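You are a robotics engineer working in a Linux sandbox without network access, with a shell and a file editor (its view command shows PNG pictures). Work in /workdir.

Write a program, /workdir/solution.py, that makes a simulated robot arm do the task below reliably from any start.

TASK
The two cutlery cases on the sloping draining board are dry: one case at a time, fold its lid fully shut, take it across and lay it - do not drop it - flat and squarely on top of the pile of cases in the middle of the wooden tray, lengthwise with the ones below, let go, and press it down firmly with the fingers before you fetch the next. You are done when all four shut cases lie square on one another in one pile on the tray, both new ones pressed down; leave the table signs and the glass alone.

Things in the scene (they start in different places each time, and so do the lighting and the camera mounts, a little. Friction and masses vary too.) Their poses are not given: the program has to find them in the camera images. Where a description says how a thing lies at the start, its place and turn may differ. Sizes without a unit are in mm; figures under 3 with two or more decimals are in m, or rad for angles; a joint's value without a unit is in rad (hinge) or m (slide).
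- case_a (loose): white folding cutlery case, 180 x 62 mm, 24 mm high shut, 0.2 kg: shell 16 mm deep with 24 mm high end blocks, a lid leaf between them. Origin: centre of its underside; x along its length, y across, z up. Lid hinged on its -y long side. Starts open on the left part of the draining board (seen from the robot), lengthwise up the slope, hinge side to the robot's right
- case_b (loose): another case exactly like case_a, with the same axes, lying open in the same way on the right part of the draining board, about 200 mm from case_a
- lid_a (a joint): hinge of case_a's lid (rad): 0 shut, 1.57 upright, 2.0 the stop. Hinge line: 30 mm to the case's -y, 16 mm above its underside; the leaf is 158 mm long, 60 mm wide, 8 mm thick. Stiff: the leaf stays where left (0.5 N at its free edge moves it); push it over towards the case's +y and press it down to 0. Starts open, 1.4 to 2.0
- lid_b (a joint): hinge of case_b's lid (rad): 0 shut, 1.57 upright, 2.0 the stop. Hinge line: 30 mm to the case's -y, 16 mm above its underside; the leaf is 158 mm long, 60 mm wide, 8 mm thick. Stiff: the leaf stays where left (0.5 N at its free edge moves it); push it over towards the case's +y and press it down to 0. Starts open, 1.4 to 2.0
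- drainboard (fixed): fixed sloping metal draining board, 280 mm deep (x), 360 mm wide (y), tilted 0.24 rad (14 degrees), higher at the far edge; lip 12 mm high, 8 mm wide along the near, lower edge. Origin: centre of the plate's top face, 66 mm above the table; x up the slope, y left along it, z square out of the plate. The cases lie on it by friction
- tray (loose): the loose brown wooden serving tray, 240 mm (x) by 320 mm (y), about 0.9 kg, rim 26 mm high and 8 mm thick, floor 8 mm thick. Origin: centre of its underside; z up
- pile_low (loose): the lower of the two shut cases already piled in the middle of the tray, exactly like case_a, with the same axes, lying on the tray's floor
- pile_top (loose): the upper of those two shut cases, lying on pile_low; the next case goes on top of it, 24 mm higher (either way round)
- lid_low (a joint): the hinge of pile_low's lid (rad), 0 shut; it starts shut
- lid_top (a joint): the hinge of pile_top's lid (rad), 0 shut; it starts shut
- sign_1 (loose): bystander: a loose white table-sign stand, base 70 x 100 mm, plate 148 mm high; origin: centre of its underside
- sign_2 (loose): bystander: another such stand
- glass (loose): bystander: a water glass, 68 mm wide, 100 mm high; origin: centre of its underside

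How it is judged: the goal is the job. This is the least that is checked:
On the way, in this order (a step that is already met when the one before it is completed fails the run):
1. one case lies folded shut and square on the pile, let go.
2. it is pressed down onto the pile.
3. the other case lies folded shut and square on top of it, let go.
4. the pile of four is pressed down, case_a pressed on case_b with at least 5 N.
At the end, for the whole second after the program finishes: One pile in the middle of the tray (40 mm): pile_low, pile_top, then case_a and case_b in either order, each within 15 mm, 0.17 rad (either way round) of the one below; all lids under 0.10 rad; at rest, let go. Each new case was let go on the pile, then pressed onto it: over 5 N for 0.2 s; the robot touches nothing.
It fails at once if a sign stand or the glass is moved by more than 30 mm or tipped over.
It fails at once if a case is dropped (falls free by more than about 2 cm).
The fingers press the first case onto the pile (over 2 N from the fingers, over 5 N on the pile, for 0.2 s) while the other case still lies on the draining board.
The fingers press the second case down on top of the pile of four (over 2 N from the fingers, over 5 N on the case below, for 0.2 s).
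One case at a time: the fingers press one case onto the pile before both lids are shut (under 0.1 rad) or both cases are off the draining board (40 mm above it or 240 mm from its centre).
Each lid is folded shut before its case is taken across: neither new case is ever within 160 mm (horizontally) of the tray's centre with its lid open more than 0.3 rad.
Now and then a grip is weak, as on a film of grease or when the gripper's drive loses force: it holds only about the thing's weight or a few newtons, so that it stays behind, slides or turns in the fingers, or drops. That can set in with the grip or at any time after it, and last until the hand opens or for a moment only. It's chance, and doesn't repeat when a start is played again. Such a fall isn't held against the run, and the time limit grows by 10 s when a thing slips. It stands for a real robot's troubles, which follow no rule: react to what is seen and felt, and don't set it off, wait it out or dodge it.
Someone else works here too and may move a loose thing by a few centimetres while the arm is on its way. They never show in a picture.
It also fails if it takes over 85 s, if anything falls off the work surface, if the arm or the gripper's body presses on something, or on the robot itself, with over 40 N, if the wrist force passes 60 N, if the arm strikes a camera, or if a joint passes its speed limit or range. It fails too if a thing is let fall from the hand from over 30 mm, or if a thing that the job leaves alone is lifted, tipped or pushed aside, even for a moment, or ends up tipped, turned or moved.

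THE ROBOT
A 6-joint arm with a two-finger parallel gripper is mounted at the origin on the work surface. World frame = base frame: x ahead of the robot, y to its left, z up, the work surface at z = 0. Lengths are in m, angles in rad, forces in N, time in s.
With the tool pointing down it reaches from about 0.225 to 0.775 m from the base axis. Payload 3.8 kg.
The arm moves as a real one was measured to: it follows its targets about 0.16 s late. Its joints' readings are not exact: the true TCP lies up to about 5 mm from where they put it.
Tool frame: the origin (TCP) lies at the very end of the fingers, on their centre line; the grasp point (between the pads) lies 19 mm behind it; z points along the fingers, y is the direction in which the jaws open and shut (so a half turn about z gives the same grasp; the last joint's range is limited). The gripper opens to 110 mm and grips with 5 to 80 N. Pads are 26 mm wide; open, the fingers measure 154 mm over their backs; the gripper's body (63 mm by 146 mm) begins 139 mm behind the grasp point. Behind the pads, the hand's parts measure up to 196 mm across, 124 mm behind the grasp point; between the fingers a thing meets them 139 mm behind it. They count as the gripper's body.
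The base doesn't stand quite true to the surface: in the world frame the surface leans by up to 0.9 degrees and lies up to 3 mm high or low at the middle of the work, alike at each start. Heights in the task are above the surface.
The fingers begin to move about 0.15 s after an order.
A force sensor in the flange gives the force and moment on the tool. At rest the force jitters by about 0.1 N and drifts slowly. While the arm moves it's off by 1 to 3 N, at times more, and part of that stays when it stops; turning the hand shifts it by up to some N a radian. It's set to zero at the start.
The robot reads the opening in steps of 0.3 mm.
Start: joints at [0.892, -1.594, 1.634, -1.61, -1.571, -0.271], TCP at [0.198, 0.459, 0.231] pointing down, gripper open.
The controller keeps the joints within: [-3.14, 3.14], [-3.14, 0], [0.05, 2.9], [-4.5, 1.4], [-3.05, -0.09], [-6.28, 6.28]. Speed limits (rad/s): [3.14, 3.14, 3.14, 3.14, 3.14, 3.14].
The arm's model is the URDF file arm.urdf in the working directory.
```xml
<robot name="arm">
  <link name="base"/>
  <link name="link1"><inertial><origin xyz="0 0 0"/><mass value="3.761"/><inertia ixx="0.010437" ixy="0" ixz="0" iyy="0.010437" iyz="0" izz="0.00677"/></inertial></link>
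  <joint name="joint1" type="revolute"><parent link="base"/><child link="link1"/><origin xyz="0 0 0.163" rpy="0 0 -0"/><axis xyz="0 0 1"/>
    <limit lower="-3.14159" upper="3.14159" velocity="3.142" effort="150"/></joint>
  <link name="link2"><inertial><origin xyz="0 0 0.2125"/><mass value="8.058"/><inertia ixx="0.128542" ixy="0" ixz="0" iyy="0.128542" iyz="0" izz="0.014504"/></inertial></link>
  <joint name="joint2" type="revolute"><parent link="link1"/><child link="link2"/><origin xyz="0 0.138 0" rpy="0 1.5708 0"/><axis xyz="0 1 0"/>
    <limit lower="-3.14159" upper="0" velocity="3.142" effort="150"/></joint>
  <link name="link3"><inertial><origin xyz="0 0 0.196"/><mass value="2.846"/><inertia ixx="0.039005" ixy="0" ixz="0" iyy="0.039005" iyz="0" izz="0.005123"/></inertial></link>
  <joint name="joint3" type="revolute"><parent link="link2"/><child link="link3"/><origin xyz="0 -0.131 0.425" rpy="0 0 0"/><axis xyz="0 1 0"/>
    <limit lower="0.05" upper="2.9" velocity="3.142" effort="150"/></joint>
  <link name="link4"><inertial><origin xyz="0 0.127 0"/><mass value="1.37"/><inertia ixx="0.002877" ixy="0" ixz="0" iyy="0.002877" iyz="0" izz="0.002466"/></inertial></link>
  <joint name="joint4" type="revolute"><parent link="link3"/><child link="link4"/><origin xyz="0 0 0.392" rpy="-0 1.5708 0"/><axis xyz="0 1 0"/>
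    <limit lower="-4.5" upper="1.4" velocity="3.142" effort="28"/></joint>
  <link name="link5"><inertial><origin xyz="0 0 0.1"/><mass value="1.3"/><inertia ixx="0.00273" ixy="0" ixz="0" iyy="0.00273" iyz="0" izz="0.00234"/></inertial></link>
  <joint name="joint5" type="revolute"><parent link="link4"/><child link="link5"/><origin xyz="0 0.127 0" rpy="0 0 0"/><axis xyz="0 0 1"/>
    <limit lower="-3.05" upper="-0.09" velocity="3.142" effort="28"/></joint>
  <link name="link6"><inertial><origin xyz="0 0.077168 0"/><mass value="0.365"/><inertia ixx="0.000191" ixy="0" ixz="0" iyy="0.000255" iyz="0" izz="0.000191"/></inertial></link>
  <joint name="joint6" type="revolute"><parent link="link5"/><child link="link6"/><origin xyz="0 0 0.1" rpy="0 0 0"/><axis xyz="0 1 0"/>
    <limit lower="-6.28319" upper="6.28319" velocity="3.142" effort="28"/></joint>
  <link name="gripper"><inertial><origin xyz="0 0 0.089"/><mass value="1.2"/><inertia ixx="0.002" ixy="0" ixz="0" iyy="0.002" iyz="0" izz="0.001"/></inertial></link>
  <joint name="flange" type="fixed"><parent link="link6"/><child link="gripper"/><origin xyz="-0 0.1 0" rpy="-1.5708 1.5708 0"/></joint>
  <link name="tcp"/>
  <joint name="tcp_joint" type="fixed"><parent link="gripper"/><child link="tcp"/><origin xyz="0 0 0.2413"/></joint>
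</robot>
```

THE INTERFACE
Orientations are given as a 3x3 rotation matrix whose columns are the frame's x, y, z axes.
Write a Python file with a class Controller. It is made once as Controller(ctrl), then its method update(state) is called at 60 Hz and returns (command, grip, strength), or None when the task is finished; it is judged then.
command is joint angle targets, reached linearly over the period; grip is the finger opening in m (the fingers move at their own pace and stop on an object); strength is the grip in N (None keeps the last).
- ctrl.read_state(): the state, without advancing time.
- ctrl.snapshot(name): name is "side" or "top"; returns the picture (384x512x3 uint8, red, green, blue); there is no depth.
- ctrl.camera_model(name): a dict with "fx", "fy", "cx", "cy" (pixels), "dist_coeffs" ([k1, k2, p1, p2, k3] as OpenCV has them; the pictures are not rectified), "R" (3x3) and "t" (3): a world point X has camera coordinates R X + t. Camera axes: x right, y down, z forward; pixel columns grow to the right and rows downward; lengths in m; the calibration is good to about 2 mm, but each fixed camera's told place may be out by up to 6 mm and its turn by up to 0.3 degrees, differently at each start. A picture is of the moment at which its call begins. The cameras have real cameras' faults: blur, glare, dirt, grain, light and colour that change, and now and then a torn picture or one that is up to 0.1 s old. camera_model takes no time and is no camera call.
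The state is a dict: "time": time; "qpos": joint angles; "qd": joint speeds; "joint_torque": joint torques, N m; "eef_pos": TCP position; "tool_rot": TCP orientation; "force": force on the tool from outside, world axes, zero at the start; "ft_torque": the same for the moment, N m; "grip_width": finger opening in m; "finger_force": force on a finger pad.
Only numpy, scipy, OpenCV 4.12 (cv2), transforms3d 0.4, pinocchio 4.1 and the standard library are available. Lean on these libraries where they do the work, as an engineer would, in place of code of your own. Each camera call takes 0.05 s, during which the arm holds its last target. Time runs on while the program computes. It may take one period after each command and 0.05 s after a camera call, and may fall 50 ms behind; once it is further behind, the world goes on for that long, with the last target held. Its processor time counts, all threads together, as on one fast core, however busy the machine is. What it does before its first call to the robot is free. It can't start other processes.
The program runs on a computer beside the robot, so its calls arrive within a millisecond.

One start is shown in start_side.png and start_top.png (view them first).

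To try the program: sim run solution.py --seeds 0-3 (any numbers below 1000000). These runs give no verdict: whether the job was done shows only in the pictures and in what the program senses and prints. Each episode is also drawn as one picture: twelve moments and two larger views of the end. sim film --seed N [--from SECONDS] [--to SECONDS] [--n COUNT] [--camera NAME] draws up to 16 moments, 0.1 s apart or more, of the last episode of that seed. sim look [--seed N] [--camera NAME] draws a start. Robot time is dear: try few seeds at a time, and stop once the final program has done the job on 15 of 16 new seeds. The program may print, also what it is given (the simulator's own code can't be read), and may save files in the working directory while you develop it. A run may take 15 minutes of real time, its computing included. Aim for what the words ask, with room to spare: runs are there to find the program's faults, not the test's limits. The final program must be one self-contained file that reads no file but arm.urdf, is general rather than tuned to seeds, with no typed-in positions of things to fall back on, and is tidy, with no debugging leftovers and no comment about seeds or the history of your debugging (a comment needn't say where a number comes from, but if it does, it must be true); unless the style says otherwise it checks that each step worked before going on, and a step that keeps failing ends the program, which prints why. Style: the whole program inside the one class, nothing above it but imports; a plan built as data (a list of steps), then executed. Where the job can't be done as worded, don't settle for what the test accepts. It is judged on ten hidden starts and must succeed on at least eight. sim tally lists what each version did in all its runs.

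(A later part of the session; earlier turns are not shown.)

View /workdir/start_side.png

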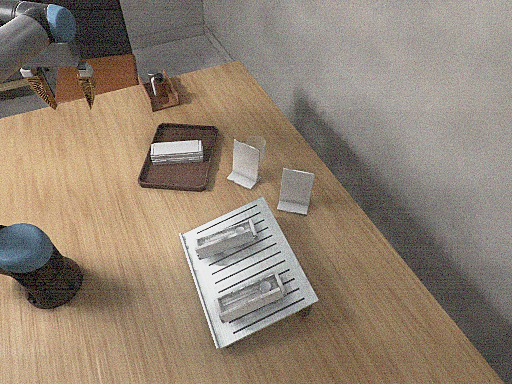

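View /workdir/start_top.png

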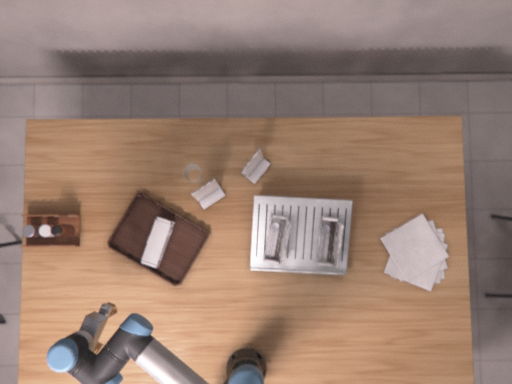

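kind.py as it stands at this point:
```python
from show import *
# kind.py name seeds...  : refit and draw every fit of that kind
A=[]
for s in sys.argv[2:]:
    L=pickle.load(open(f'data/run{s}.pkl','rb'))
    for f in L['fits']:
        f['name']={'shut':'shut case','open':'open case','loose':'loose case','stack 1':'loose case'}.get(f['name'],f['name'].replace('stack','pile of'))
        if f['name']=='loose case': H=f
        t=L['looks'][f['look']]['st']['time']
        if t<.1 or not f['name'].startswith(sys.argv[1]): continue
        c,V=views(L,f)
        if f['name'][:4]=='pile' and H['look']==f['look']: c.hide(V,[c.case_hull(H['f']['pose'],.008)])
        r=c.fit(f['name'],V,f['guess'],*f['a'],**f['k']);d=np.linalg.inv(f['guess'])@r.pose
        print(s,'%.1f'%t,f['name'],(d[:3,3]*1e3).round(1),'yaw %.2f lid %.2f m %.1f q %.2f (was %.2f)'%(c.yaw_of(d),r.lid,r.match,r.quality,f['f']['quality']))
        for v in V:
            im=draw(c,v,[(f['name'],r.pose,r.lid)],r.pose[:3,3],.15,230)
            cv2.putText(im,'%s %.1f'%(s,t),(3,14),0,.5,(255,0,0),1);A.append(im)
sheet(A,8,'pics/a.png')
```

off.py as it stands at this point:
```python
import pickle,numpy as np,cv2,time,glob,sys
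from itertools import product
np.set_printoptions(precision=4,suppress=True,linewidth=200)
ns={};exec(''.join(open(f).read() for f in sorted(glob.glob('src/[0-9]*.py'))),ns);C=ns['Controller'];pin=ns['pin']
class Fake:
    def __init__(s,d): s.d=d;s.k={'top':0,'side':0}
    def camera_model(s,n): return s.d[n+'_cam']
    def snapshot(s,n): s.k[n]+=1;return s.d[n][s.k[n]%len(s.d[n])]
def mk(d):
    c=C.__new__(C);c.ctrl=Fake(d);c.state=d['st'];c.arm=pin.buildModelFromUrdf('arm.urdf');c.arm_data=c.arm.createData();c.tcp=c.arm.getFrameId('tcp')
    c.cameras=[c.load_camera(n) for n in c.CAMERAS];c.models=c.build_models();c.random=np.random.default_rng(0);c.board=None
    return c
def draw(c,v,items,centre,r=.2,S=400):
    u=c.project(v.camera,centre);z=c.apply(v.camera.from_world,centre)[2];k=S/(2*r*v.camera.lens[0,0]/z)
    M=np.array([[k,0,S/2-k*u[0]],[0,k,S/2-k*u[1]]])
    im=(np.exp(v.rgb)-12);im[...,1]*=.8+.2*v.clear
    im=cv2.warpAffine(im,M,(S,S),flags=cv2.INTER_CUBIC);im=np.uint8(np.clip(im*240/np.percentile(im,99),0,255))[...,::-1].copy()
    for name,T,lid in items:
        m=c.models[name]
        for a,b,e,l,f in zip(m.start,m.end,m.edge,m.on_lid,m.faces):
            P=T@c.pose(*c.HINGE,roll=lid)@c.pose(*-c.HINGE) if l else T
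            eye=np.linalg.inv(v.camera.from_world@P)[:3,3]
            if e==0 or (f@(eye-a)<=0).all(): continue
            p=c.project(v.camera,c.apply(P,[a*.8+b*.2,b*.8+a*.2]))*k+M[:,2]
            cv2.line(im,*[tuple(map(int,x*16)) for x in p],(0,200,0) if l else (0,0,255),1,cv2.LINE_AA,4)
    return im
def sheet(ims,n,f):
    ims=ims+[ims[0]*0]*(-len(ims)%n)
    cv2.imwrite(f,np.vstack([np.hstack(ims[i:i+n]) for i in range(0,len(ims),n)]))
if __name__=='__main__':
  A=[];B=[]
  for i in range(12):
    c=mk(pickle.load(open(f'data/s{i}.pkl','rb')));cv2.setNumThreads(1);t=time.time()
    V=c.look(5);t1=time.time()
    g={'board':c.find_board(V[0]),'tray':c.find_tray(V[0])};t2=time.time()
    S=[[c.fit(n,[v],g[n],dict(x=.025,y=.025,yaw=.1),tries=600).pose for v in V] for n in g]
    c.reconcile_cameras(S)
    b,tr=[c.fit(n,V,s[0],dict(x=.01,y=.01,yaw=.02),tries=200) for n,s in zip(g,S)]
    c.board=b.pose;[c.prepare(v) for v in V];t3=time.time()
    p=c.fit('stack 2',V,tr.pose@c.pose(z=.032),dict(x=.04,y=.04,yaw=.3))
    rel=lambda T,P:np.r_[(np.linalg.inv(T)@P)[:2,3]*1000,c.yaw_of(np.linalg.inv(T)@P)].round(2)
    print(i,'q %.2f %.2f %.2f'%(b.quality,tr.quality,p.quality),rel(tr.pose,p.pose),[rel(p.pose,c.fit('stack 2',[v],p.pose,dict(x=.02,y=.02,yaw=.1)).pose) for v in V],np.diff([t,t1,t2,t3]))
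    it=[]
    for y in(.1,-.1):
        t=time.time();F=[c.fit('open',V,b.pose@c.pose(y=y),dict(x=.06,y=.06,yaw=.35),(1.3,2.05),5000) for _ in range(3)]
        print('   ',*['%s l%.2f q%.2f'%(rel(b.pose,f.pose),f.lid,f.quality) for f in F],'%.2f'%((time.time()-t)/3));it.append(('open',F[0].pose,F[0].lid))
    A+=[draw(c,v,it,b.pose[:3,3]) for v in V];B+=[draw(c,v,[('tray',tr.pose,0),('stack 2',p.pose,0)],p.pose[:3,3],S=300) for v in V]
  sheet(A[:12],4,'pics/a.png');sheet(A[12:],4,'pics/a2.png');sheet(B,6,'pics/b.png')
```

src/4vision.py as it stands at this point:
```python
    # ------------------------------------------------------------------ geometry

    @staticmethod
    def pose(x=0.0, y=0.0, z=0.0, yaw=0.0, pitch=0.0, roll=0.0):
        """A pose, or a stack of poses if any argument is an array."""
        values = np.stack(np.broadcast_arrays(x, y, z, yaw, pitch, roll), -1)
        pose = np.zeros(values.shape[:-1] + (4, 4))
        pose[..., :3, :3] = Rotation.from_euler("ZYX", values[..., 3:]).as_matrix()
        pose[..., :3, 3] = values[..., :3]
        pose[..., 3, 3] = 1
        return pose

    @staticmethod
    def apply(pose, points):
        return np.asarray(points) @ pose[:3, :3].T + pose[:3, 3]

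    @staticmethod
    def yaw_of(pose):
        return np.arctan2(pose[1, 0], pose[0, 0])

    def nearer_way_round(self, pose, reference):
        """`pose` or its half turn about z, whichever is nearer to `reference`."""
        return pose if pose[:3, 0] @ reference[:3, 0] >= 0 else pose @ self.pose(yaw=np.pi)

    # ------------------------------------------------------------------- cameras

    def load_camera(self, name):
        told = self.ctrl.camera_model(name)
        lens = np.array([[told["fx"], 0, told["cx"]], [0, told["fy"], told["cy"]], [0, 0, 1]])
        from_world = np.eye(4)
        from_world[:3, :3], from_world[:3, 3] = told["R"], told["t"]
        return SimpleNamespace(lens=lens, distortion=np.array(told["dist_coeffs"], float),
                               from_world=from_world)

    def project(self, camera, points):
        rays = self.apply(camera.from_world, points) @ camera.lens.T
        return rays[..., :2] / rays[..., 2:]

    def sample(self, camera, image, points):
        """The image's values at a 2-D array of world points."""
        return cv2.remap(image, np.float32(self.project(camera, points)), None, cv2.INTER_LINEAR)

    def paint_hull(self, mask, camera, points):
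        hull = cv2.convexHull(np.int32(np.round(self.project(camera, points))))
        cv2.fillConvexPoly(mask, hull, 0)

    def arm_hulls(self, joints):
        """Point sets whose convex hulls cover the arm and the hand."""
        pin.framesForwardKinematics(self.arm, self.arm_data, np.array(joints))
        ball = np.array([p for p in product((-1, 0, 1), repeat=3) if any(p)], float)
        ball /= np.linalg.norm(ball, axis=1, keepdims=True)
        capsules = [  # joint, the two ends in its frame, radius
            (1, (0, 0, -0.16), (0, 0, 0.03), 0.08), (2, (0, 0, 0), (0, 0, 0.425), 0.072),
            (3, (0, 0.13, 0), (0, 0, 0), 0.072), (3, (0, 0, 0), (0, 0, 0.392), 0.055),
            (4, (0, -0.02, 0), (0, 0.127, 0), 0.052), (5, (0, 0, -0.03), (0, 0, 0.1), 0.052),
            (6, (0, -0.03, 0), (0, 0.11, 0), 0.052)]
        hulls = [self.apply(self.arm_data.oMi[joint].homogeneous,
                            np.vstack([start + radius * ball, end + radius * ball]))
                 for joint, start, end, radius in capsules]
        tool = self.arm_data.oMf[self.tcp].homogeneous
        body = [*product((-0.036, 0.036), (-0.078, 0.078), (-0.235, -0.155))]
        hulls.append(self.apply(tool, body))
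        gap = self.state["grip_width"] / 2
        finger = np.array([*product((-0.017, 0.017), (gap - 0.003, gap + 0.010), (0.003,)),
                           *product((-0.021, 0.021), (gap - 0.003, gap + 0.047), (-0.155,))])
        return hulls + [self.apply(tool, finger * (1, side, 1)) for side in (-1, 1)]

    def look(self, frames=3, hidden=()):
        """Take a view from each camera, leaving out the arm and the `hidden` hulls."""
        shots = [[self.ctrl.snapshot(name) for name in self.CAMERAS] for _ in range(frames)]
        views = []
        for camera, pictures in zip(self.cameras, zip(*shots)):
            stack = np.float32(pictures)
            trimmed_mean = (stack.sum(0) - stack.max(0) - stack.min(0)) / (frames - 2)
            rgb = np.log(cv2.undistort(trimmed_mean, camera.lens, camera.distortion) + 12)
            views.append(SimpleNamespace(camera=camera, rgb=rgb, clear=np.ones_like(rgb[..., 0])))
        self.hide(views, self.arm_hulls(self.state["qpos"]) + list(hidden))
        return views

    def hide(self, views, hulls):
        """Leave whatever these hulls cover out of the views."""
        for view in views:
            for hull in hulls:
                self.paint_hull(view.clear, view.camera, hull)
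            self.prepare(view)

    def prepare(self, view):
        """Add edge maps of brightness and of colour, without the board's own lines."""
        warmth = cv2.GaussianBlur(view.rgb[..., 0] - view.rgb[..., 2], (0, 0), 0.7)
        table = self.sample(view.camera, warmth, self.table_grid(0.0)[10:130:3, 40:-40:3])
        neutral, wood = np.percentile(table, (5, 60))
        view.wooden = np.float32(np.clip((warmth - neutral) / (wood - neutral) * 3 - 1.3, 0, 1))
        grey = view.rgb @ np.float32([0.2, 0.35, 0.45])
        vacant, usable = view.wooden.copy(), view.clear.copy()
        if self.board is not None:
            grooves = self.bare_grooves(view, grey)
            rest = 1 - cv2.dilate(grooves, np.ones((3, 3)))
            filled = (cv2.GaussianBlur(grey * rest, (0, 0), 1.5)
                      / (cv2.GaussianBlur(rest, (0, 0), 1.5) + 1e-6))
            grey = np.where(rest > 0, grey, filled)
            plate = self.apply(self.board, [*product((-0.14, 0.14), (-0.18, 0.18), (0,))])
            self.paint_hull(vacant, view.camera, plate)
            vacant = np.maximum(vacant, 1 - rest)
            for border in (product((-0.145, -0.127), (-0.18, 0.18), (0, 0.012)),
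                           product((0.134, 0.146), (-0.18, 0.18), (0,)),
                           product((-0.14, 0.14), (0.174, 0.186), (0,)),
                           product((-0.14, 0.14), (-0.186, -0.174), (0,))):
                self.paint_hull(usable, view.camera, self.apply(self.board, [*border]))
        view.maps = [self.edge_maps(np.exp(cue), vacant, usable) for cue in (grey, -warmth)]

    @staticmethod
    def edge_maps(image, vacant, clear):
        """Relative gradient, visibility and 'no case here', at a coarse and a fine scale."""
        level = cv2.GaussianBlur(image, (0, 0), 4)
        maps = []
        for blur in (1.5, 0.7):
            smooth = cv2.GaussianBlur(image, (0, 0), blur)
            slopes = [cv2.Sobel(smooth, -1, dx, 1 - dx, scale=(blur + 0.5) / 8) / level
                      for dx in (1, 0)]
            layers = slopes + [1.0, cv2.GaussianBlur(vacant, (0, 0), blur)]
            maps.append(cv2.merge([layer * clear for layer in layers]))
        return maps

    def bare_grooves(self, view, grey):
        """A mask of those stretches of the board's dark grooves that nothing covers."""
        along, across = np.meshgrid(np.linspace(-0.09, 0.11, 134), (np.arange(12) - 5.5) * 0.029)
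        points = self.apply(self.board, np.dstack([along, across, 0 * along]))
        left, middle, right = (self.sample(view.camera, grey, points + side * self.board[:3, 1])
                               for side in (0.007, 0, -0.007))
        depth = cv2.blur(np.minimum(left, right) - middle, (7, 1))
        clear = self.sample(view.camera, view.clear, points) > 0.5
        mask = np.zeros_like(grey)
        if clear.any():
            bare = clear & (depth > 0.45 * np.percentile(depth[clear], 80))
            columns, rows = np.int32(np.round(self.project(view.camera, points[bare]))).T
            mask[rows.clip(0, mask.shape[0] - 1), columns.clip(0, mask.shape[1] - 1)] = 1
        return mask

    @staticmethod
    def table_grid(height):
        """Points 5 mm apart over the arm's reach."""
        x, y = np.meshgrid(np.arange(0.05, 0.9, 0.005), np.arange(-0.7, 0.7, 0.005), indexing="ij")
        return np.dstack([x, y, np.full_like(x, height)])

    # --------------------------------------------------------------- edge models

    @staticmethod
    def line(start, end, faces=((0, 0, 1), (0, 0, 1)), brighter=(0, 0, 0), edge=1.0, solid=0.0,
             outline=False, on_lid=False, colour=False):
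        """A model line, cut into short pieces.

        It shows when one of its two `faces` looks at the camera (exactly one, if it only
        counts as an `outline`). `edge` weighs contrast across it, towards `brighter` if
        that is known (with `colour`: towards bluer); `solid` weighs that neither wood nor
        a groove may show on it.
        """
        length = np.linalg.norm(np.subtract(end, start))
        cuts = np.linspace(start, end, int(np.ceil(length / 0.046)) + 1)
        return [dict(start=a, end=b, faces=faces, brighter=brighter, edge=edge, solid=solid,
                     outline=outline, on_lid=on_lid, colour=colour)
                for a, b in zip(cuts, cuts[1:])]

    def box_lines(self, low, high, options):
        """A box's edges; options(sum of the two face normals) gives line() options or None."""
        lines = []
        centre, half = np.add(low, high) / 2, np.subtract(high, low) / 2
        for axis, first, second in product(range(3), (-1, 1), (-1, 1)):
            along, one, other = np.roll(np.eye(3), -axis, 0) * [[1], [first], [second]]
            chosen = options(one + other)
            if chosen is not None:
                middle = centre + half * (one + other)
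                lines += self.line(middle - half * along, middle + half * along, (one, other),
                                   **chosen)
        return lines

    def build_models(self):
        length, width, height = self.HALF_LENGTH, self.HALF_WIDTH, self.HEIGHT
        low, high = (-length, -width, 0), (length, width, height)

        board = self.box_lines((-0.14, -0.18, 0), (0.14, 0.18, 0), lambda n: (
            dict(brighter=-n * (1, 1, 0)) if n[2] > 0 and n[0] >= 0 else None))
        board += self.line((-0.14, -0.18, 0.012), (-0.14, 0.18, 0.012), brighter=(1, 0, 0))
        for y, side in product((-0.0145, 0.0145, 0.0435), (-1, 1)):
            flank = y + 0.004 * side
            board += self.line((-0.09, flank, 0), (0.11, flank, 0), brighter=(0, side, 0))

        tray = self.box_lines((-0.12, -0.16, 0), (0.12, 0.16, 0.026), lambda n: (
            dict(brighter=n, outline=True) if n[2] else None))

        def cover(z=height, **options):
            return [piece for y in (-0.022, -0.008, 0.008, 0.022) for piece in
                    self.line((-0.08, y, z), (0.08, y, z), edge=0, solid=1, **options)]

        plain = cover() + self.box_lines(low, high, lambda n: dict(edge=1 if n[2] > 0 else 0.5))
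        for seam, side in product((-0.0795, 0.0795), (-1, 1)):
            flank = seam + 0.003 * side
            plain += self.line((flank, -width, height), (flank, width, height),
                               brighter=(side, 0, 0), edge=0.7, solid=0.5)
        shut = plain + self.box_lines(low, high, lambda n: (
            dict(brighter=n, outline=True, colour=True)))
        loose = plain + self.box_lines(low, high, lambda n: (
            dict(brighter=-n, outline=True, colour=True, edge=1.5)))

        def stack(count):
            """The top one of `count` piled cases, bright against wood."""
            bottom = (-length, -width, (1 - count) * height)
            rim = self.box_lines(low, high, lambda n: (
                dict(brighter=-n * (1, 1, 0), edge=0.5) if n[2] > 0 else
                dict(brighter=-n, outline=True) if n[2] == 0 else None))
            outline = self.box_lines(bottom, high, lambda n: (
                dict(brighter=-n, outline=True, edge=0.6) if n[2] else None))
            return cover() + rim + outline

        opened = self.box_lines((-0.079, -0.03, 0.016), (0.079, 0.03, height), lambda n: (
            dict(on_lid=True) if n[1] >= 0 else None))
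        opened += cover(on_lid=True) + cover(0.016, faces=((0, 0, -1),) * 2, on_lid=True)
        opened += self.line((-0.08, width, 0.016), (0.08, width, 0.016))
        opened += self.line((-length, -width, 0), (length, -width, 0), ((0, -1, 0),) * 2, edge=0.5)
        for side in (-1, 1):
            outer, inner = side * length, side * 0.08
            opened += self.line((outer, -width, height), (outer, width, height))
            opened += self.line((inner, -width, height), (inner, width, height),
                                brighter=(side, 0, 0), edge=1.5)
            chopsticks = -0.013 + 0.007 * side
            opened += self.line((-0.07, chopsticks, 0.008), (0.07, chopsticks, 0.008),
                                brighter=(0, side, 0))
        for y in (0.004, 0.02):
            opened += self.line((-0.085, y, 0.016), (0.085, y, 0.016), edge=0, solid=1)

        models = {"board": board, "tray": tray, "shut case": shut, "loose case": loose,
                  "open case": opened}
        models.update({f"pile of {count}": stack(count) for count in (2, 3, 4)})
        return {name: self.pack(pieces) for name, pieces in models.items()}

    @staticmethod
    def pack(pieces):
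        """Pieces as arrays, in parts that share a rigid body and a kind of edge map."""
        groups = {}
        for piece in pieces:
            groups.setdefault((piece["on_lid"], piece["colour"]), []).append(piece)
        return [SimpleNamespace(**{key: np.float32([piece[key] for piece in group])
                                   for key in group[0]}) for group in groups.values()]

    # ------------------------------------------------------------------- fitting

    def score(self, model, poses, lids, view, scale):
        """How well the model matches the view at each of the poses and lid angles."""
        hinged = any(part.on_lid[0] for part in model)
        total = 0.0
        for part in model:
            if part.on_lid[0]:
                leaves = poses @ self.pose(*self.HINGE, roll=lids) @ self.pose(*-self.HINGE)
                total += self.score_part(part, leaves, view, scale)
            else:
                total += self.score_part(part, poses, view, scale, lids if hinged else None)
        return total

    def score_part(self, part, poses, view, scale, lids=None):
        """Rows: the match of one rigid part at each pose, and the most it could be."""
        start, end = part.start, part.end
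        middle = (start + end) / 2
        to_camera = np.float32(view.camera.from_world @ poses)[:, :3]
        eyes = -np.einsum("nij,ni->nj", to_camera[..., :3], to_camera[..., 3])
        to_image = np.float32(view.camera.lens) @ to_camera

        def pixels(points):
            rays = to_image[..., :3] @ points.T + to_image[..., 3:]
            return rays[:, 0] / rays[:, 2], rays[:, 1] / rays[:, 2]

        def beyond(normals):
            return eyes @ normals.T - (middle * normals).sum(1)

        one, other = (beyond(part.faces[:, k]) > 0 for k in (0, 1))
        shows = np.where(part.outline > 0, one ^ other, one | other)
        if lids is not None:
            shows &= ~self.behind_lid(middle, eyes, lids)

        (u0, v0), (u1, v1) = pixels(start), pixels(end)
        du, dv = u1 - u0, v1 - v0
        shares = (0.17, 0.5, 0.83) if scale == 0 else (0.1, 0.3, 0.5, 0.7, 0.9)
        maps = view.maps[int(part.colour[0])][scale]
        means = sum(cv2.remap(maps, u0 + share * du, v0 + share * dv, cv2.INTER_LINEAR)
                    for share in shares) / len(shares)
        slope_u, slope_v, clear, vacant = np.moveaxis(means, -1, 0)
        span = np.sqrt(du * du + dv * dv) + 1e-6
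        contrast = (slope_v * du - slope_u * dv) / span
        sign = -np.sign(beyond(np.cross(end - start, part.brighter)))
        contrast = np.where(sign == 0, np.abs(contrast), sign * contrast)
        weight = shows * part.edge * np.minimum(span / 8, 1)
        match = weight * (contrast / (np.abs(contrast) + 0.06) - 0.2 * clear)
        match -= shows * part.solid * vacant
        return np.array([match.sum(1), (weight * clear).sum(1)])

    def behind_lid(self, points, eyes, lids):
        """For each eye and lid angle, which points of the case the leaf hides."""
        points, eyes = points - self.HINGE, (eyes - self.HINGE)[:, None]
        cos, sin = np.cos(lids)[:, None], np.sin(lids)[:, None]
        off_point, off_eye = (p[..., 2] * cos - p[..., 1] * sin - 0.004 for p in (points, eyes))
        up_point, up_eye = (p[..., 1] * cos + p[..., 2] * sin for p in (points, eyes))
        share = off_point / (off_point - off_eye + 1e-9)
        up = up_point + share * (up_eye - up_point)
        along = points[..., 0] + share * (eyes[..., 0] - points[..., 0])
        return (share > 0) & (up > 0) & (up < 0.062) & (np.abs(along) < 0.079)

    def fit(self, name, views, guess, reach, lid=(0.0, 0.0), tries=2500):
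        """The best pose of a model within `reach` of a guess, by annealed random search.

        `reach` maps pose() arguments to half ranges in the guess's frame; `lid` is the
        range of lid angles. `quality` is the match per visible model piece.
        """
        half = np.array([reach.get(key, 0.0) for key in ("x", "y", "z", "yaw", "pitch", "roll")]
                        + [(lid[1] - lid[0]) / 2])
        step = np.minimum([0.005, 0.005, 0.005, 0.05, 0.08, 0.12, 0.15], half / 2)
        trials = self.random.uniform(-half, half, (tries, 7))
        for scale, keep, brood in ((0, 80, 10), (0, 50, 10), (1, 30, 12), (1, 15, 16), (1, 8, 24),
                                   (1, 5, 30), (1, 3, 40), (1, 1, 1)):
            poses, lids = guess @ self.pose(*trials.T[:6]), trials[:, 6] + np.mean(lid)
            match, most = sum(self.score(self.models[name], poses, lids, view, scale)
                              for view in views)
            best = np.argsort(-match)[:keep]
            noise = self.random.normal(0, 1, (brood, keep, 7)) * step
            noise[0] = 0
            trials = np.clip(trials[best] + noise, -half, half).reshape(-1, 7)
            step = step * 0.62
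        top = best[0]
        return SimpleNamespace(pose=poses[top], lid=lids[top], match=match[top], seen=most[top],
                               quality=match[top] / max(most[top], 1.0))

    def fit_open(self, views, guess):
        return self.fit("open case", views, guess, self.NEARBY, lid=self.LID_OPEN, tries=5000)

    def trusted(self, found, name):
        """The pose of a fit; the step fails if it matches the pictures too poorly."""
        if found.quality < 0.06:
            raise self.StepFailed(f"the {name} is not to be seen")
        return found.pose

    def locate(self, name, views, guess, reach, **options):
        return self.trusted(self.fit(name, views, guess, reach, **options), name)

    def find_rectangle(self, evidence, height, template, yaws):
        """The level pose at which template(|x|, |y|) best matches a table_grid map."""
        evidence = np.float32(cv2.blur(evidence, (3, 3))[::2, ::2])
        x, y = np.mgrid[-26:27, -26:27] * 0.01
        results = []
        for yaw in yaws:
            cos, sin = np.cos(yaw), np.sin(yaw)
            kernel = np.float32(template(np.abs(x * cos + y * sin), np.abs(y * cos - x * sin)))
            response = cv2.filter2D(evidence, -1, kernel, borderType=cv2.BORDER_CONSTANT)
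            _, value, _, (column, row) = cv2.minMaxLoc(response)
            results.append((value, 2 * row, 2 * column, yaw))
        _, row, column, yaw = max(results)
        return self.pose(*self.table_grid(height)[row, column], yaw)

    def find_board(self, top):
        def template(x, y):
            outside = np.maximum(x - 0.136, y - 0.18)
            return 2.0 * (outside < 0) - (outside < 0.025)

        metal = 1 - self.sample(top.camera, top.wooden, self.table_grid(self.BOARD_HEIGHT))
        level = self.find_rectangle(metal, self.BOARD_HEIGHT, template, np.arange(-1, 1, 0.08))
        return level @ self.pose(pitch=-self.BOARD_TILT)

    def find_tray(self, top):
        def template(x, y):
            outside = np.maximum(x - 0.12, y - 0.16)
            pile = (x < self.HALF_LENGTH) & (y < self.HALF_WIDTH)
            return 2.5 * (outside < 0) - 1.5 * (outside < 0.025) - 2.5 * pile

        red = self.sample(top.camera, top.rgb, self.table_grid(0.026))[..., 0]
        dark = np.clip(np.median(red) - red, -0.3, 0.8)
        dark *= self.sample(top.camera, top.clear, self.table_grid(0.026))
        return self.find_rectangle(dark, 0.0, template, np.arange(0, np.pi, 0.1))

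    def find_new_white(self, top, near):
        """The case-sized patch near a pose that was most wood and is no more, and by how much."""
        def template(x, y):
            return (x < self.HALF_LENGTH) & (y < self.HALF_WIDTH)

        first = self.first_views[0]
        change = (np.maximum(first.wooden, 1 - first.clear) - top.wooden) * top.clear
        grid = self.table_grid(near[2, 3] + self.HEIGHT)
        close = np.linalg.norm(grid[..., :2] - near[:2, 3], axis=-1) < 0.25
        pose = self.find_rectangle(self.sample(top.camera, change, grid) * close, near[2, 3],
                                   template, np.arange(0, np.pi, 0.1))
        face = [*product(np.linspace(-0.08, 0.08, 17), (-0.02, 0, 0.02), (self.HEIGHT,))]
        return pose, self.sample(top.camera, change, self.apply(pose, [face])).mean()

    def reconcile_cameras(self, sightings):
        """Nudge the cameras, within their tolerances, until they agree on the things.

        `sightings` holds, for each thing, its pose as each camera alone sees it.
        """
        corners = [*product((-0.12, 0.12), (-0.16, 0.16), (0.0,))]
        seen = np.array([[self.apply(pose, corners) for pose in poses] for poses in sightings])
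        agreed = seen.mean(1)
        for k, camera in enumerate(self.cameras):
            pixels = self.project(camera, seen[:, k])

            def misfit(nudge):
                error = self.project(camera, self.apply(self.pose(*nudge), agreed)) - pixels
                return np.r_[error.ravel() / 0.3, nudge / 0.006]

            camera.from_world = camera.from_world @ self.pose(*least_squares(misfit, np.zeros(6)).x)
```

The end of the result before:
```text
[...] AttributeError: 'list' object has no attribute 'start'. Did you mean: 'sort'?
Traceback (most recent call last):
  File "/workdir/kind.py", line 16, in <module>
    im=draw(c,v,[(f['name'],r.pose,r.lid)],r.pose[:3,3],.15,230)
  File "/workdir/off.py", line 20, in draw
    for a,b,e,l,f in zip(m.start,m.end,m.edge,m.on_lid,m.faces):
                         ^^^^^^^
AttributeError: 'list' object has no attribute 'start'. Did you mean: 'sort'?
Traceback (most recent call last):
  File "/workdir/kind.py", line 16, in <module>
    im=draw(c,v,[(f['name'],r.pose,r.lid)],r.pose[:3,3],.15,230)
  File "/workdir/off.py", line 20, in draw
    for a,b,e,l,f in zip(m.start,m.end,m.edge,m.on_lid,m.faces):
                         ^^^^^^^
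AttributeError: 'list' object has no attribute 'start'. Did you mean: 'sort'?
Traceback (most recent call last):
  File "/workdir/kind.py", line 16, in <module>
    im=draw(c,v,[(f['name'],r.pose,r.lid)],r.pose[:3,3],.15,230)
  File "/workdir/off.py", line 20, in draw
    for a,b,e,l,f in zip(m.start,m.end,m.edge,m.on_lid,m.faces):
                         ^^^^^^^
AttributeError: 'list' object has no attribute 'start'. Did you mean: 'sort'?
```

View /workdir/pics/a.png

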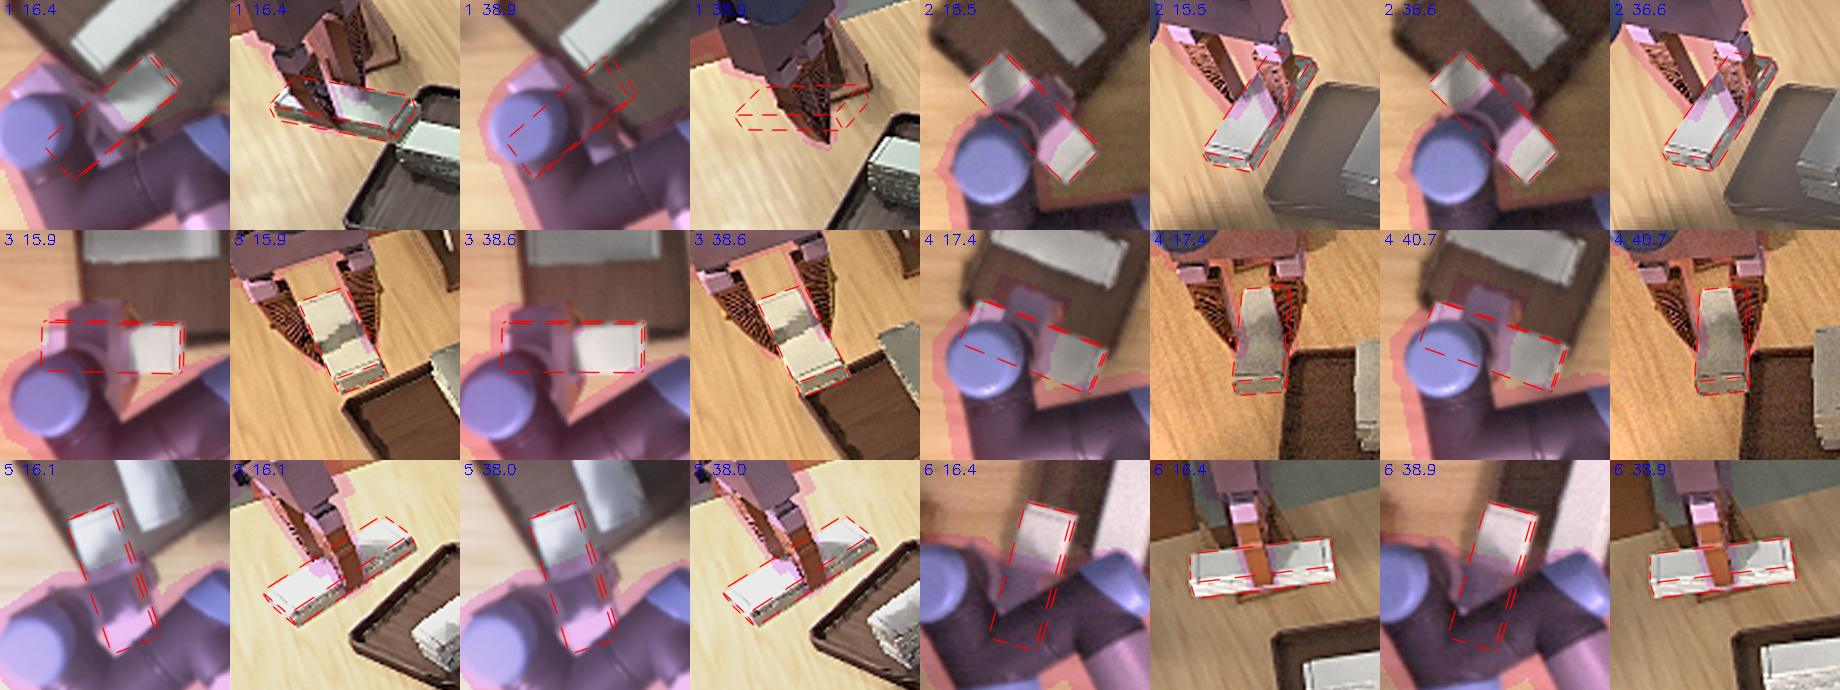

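```bash
cd /workdir; sed -i 's/in zip(m.start,m.end,m.edge,m.on_lid,m.faces):/in [x for p in m for x in zip(p.start,p.end,p.edge,p.on_lid,p.faces)]:/' off.py; sed -i 's/found.quality < 0.06/found.quality < -0.02/' src/4vision.py
for k in shut loose; do python3 kind.py $k 0 1 2 3 4 5 6; done; python3 kind.py pile 1 2 3 4 5 6
```

View /workdir/pics/a.png

```text
0 10.0 shut case [-1.4 -0.7 -0. ] yaw 0.03 lid 0.00 m 9.3 q 0.14 (was 0.35)
0 32.7 shut case [-0.6  1.   0. ] yaw 0.03 lid 0.00 m 9.4 q 0.14 (was 0.38)
1 10.3 shut case [-0.8  3.8  0. ] yaw -0.02 lid 0.00 m 15.4 q 0.23 (was 0.14)
1 33.1 shut case [-0.5  6.2 -0. ] yaw -0.00 lid 0.00 m 13.7 q 0.21 (was 0.46)
2 9.9 shut case [-1.1  1.1  0. ] yaw -0.04 lid 0.00 m 12.9 q 0.19 (was 0.31)
2 31.3 shut case [-1.1  3.5  0. ] yaw 0.01 lid 0.00 m 11.9 q 0.18 (was 0.36)
3 9.9 shut case [-1.   2.3  0. ] yaw 0.00 lid 0.00 m 7.7 q 0.12 (was 0.16)
3 32.5 shut case [ 0.1 -2.6 -0. ] yaw -0.02 lid 0.00 m 11.0 q 0.16 (was 0.29)
4 11.5 shut case [-0.2  5.2  0. ] yaw -0.00 lid 0.00 m 5.9 q 0.09 (was 0.23)
4 35.3 shut case [-1.2  2.6  0. ] yaw -0.01 lid 0.00 m 4.6 q 0.07 (was 0.05)
5 10.0 shut case [0.1 1.6 0. ] yaw 0.04 lid 0.00 m 11.5 q 0.17 (was 0.34)
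5 32.3 shut case [ 0.9  0.5 -0. ] yaw 0.01 lid 0.00 m 10.6 q 0.17 (was 0.36)
6 10.1 shut case [-1.   3.8  0. ] yaw 0.03 lid 0.00 m 9.7 q 0.17 (was 0.14)
6 33.0 shut case [-0.7  3.8  0. ] yaw -0.01 lid 0.00 m 12.3 q 0.19 (was 0.44)
0 17.0 loose case [3.4 7.8 1.8] yaw 0.02 lid 0.00 m 16.8 q 0.38 (was 0.24)
0 37.9 loose case [-2.5  6.1 -0.1] yaw -0.01 lid 0.00 m 16.2 q 0.36 (was 0.21)
1 16.4 loose case [-4.7 -1.9 -4.5] yaw -0.03 lid 0.00 m 14.5 q 0.31 (was 0.22)
1 38.9 loose case [ 30. -20.  20.] yaw 0.03 lid 0.00 m -15.6 q -0.36 (was -0.74)
2 15.5 loose case [0.4 6.7 3.4] yaw 0.01 lid 0.00 m 22.2 q 0.41 (was 0.45)
2 36.6 loose case [-0.1  5.9  3.1] yaw -0.00 lid 0.00 m 21.8 q 0.40 (was 0.46)
3 15.9 loose case [-13.7   5.7  -3.9] yaw 0.00 lid 0.00 m 20.3 q 0.42 (was 0.51)
3 38.6 loose case [ 7.2  6.2 -5. ] yaw -0.03 lid 0.00 m 21.3 q 0.46 (was 0.54)
4 17.4 loose case [-3.9 -2.1 -1. ] yaw -0.00 lid 0.00 m 18.4 q 0.47 (was 0.56)
4 40.7 loose case [-1.7 -1.6  0.1] yaw 0.03 lid 0.00 m 19.2 q 0.48 (was 0.57)
5 16.1 loose case [-6.1 -3.9 -2.9] yaw -0.01 lid 0.00 m 13.1 q 0.26 (was 0.22)
5 38.0 loose case [-4.4 -5.7 -4.7] yaw -0.03 lid 0.00 m 13.5 q 0.27 (was 0.23)
6 16.4 loose case [-3.9  5.7 -0.1] yaw -0.04 lid 0.00 m 26.0 q 0.55 (was 0.58)
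6 38.9 loose case [-3.6  5.8  0.8] yaw -0.04 lid 0.00 m 25.2 q 0.52 (was 0.57)
1 16.4 pile of 2 [-0.  -0.5  0. ] yaw 0.00 lid 0.00 m 15.5 q 0.62 (was 0.59)
1 20.9 pile of 3 [-4.3  0.4  0. ] yaw -0.04 lid 0.00 m 15.5 q 0.60 (was 0.60)
1 38.9 pile of 3 [ 0.3 -0.4  0. ] yaw -0.01 lid 0.00 m 15.7 q 0.60 (was 0.59)
1 43.9 pile of 4 [0.9 2.7 0. ] yaw -0.00 lid 0.00 m 3.7 q 0.15 (was 0.12)
2 15.5 pile of 2 [ 1.2 -0.5  0. ] yaw -0.00 lid 0.00 m 12.9 q 0.46 (was 0.46)
2 20.1 pile of 3 [-1.5 -2.5  0. ] yaw 0.03 lid 0.00 m 14.4 q 0.52 (was 0.52)
2 36.6 pile of 3 [7.8 1.1 0. ] yaw -0.01 lid 0.00 m 10.9 q 0.39 (was 0.39)
2 41.0 pile of 4 [-3.2 -1.5  0. ] yaw 0.01 lid 0.00 m 14.0 q 0.50 (was 0.50)
3 15.9 pile of 2 [-6.4  1.5  0. ] yaw 0.02 lid 0.00 m 13.4 q 0.48 (was 0.48)
3 20.4 pile of 3 [-1.  -3.7  0. ] yaw 0.02 lid 0.00 m 15.3 q 0.55 (was 0.54)
3 38.6 pile of 3 [1.  2.6 0. ] yaw -0.01 lid 0.00 m 8.4 q 0.30 (was 0.30)
3 43.0 pile of 4 [ 0.7 -1.7  0. ] yaw 0.02 lid 0.00 m 13.7 q 0.49 (was 0.49)
4 17.4 pile of 2 [-0.2 -0.2  0. ] yaw -0.00 lid 0.00 m 15.6 q 0.56 (was 0.56)
4 22.0 pile of 3 [ 1.1 -0.2  0. ] yaw 0.01 lid 0.00 m 16.6 q 0.60 (was 0.60)
4 40.7 pile of 3 [1.5 0.  0. ] yaw 0.00 lid 0.00 m 13.8 q 0.50 (was 0.50)
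4 45.3 pile of 4 [ 0.7 -0.5  0. ] yaw 0.02 lid 0.00 m 16.3 q 0.59 (was 0.59)
5 16.1 pile of 2 [0.1 0.4 0. ] yaw -0.00 lid 0.00 m 16.3 q 0.60 (was 0.59)
5 20.5 pile of 3 [1.  3.8 0. ] yaw 0.00 lid 0.00 m 15.5 q 0.56 (was 0.56)
5 38.0 pile of 3 [0.2 0.2 0. ] yaw 0.01 lid 0.00 m 15.2 q 0.56 (was 0.55)
5 42.4 pile of 4 [0.2 3.1 0. ] yaw -0.00 lid 0.00 m 13.2 q 0.48 (was 0.47)
6 16.4 pile of 2 [-0.7  0.2  0. ] yaw 0.00 lid 0.00 m 14.3 q 0.61 (was 0.61)
6 21.0 pile of 3 [0.8 1.5 0. ] yaw 0.00 lid 0.00 m 15.8 q 0.59 (was 0.59)
6 38.9 pile of 3 [-0.1  0.2  0. ] yaw 0.00 lid 0.00 m 14.1 q 0.60 (was 0.60)
6 43.3 pile of 4 [1.3 1.6 0. ] yaw 0.01 lid 0.00 m 15.4 q 0.58 (was 0.58)
```

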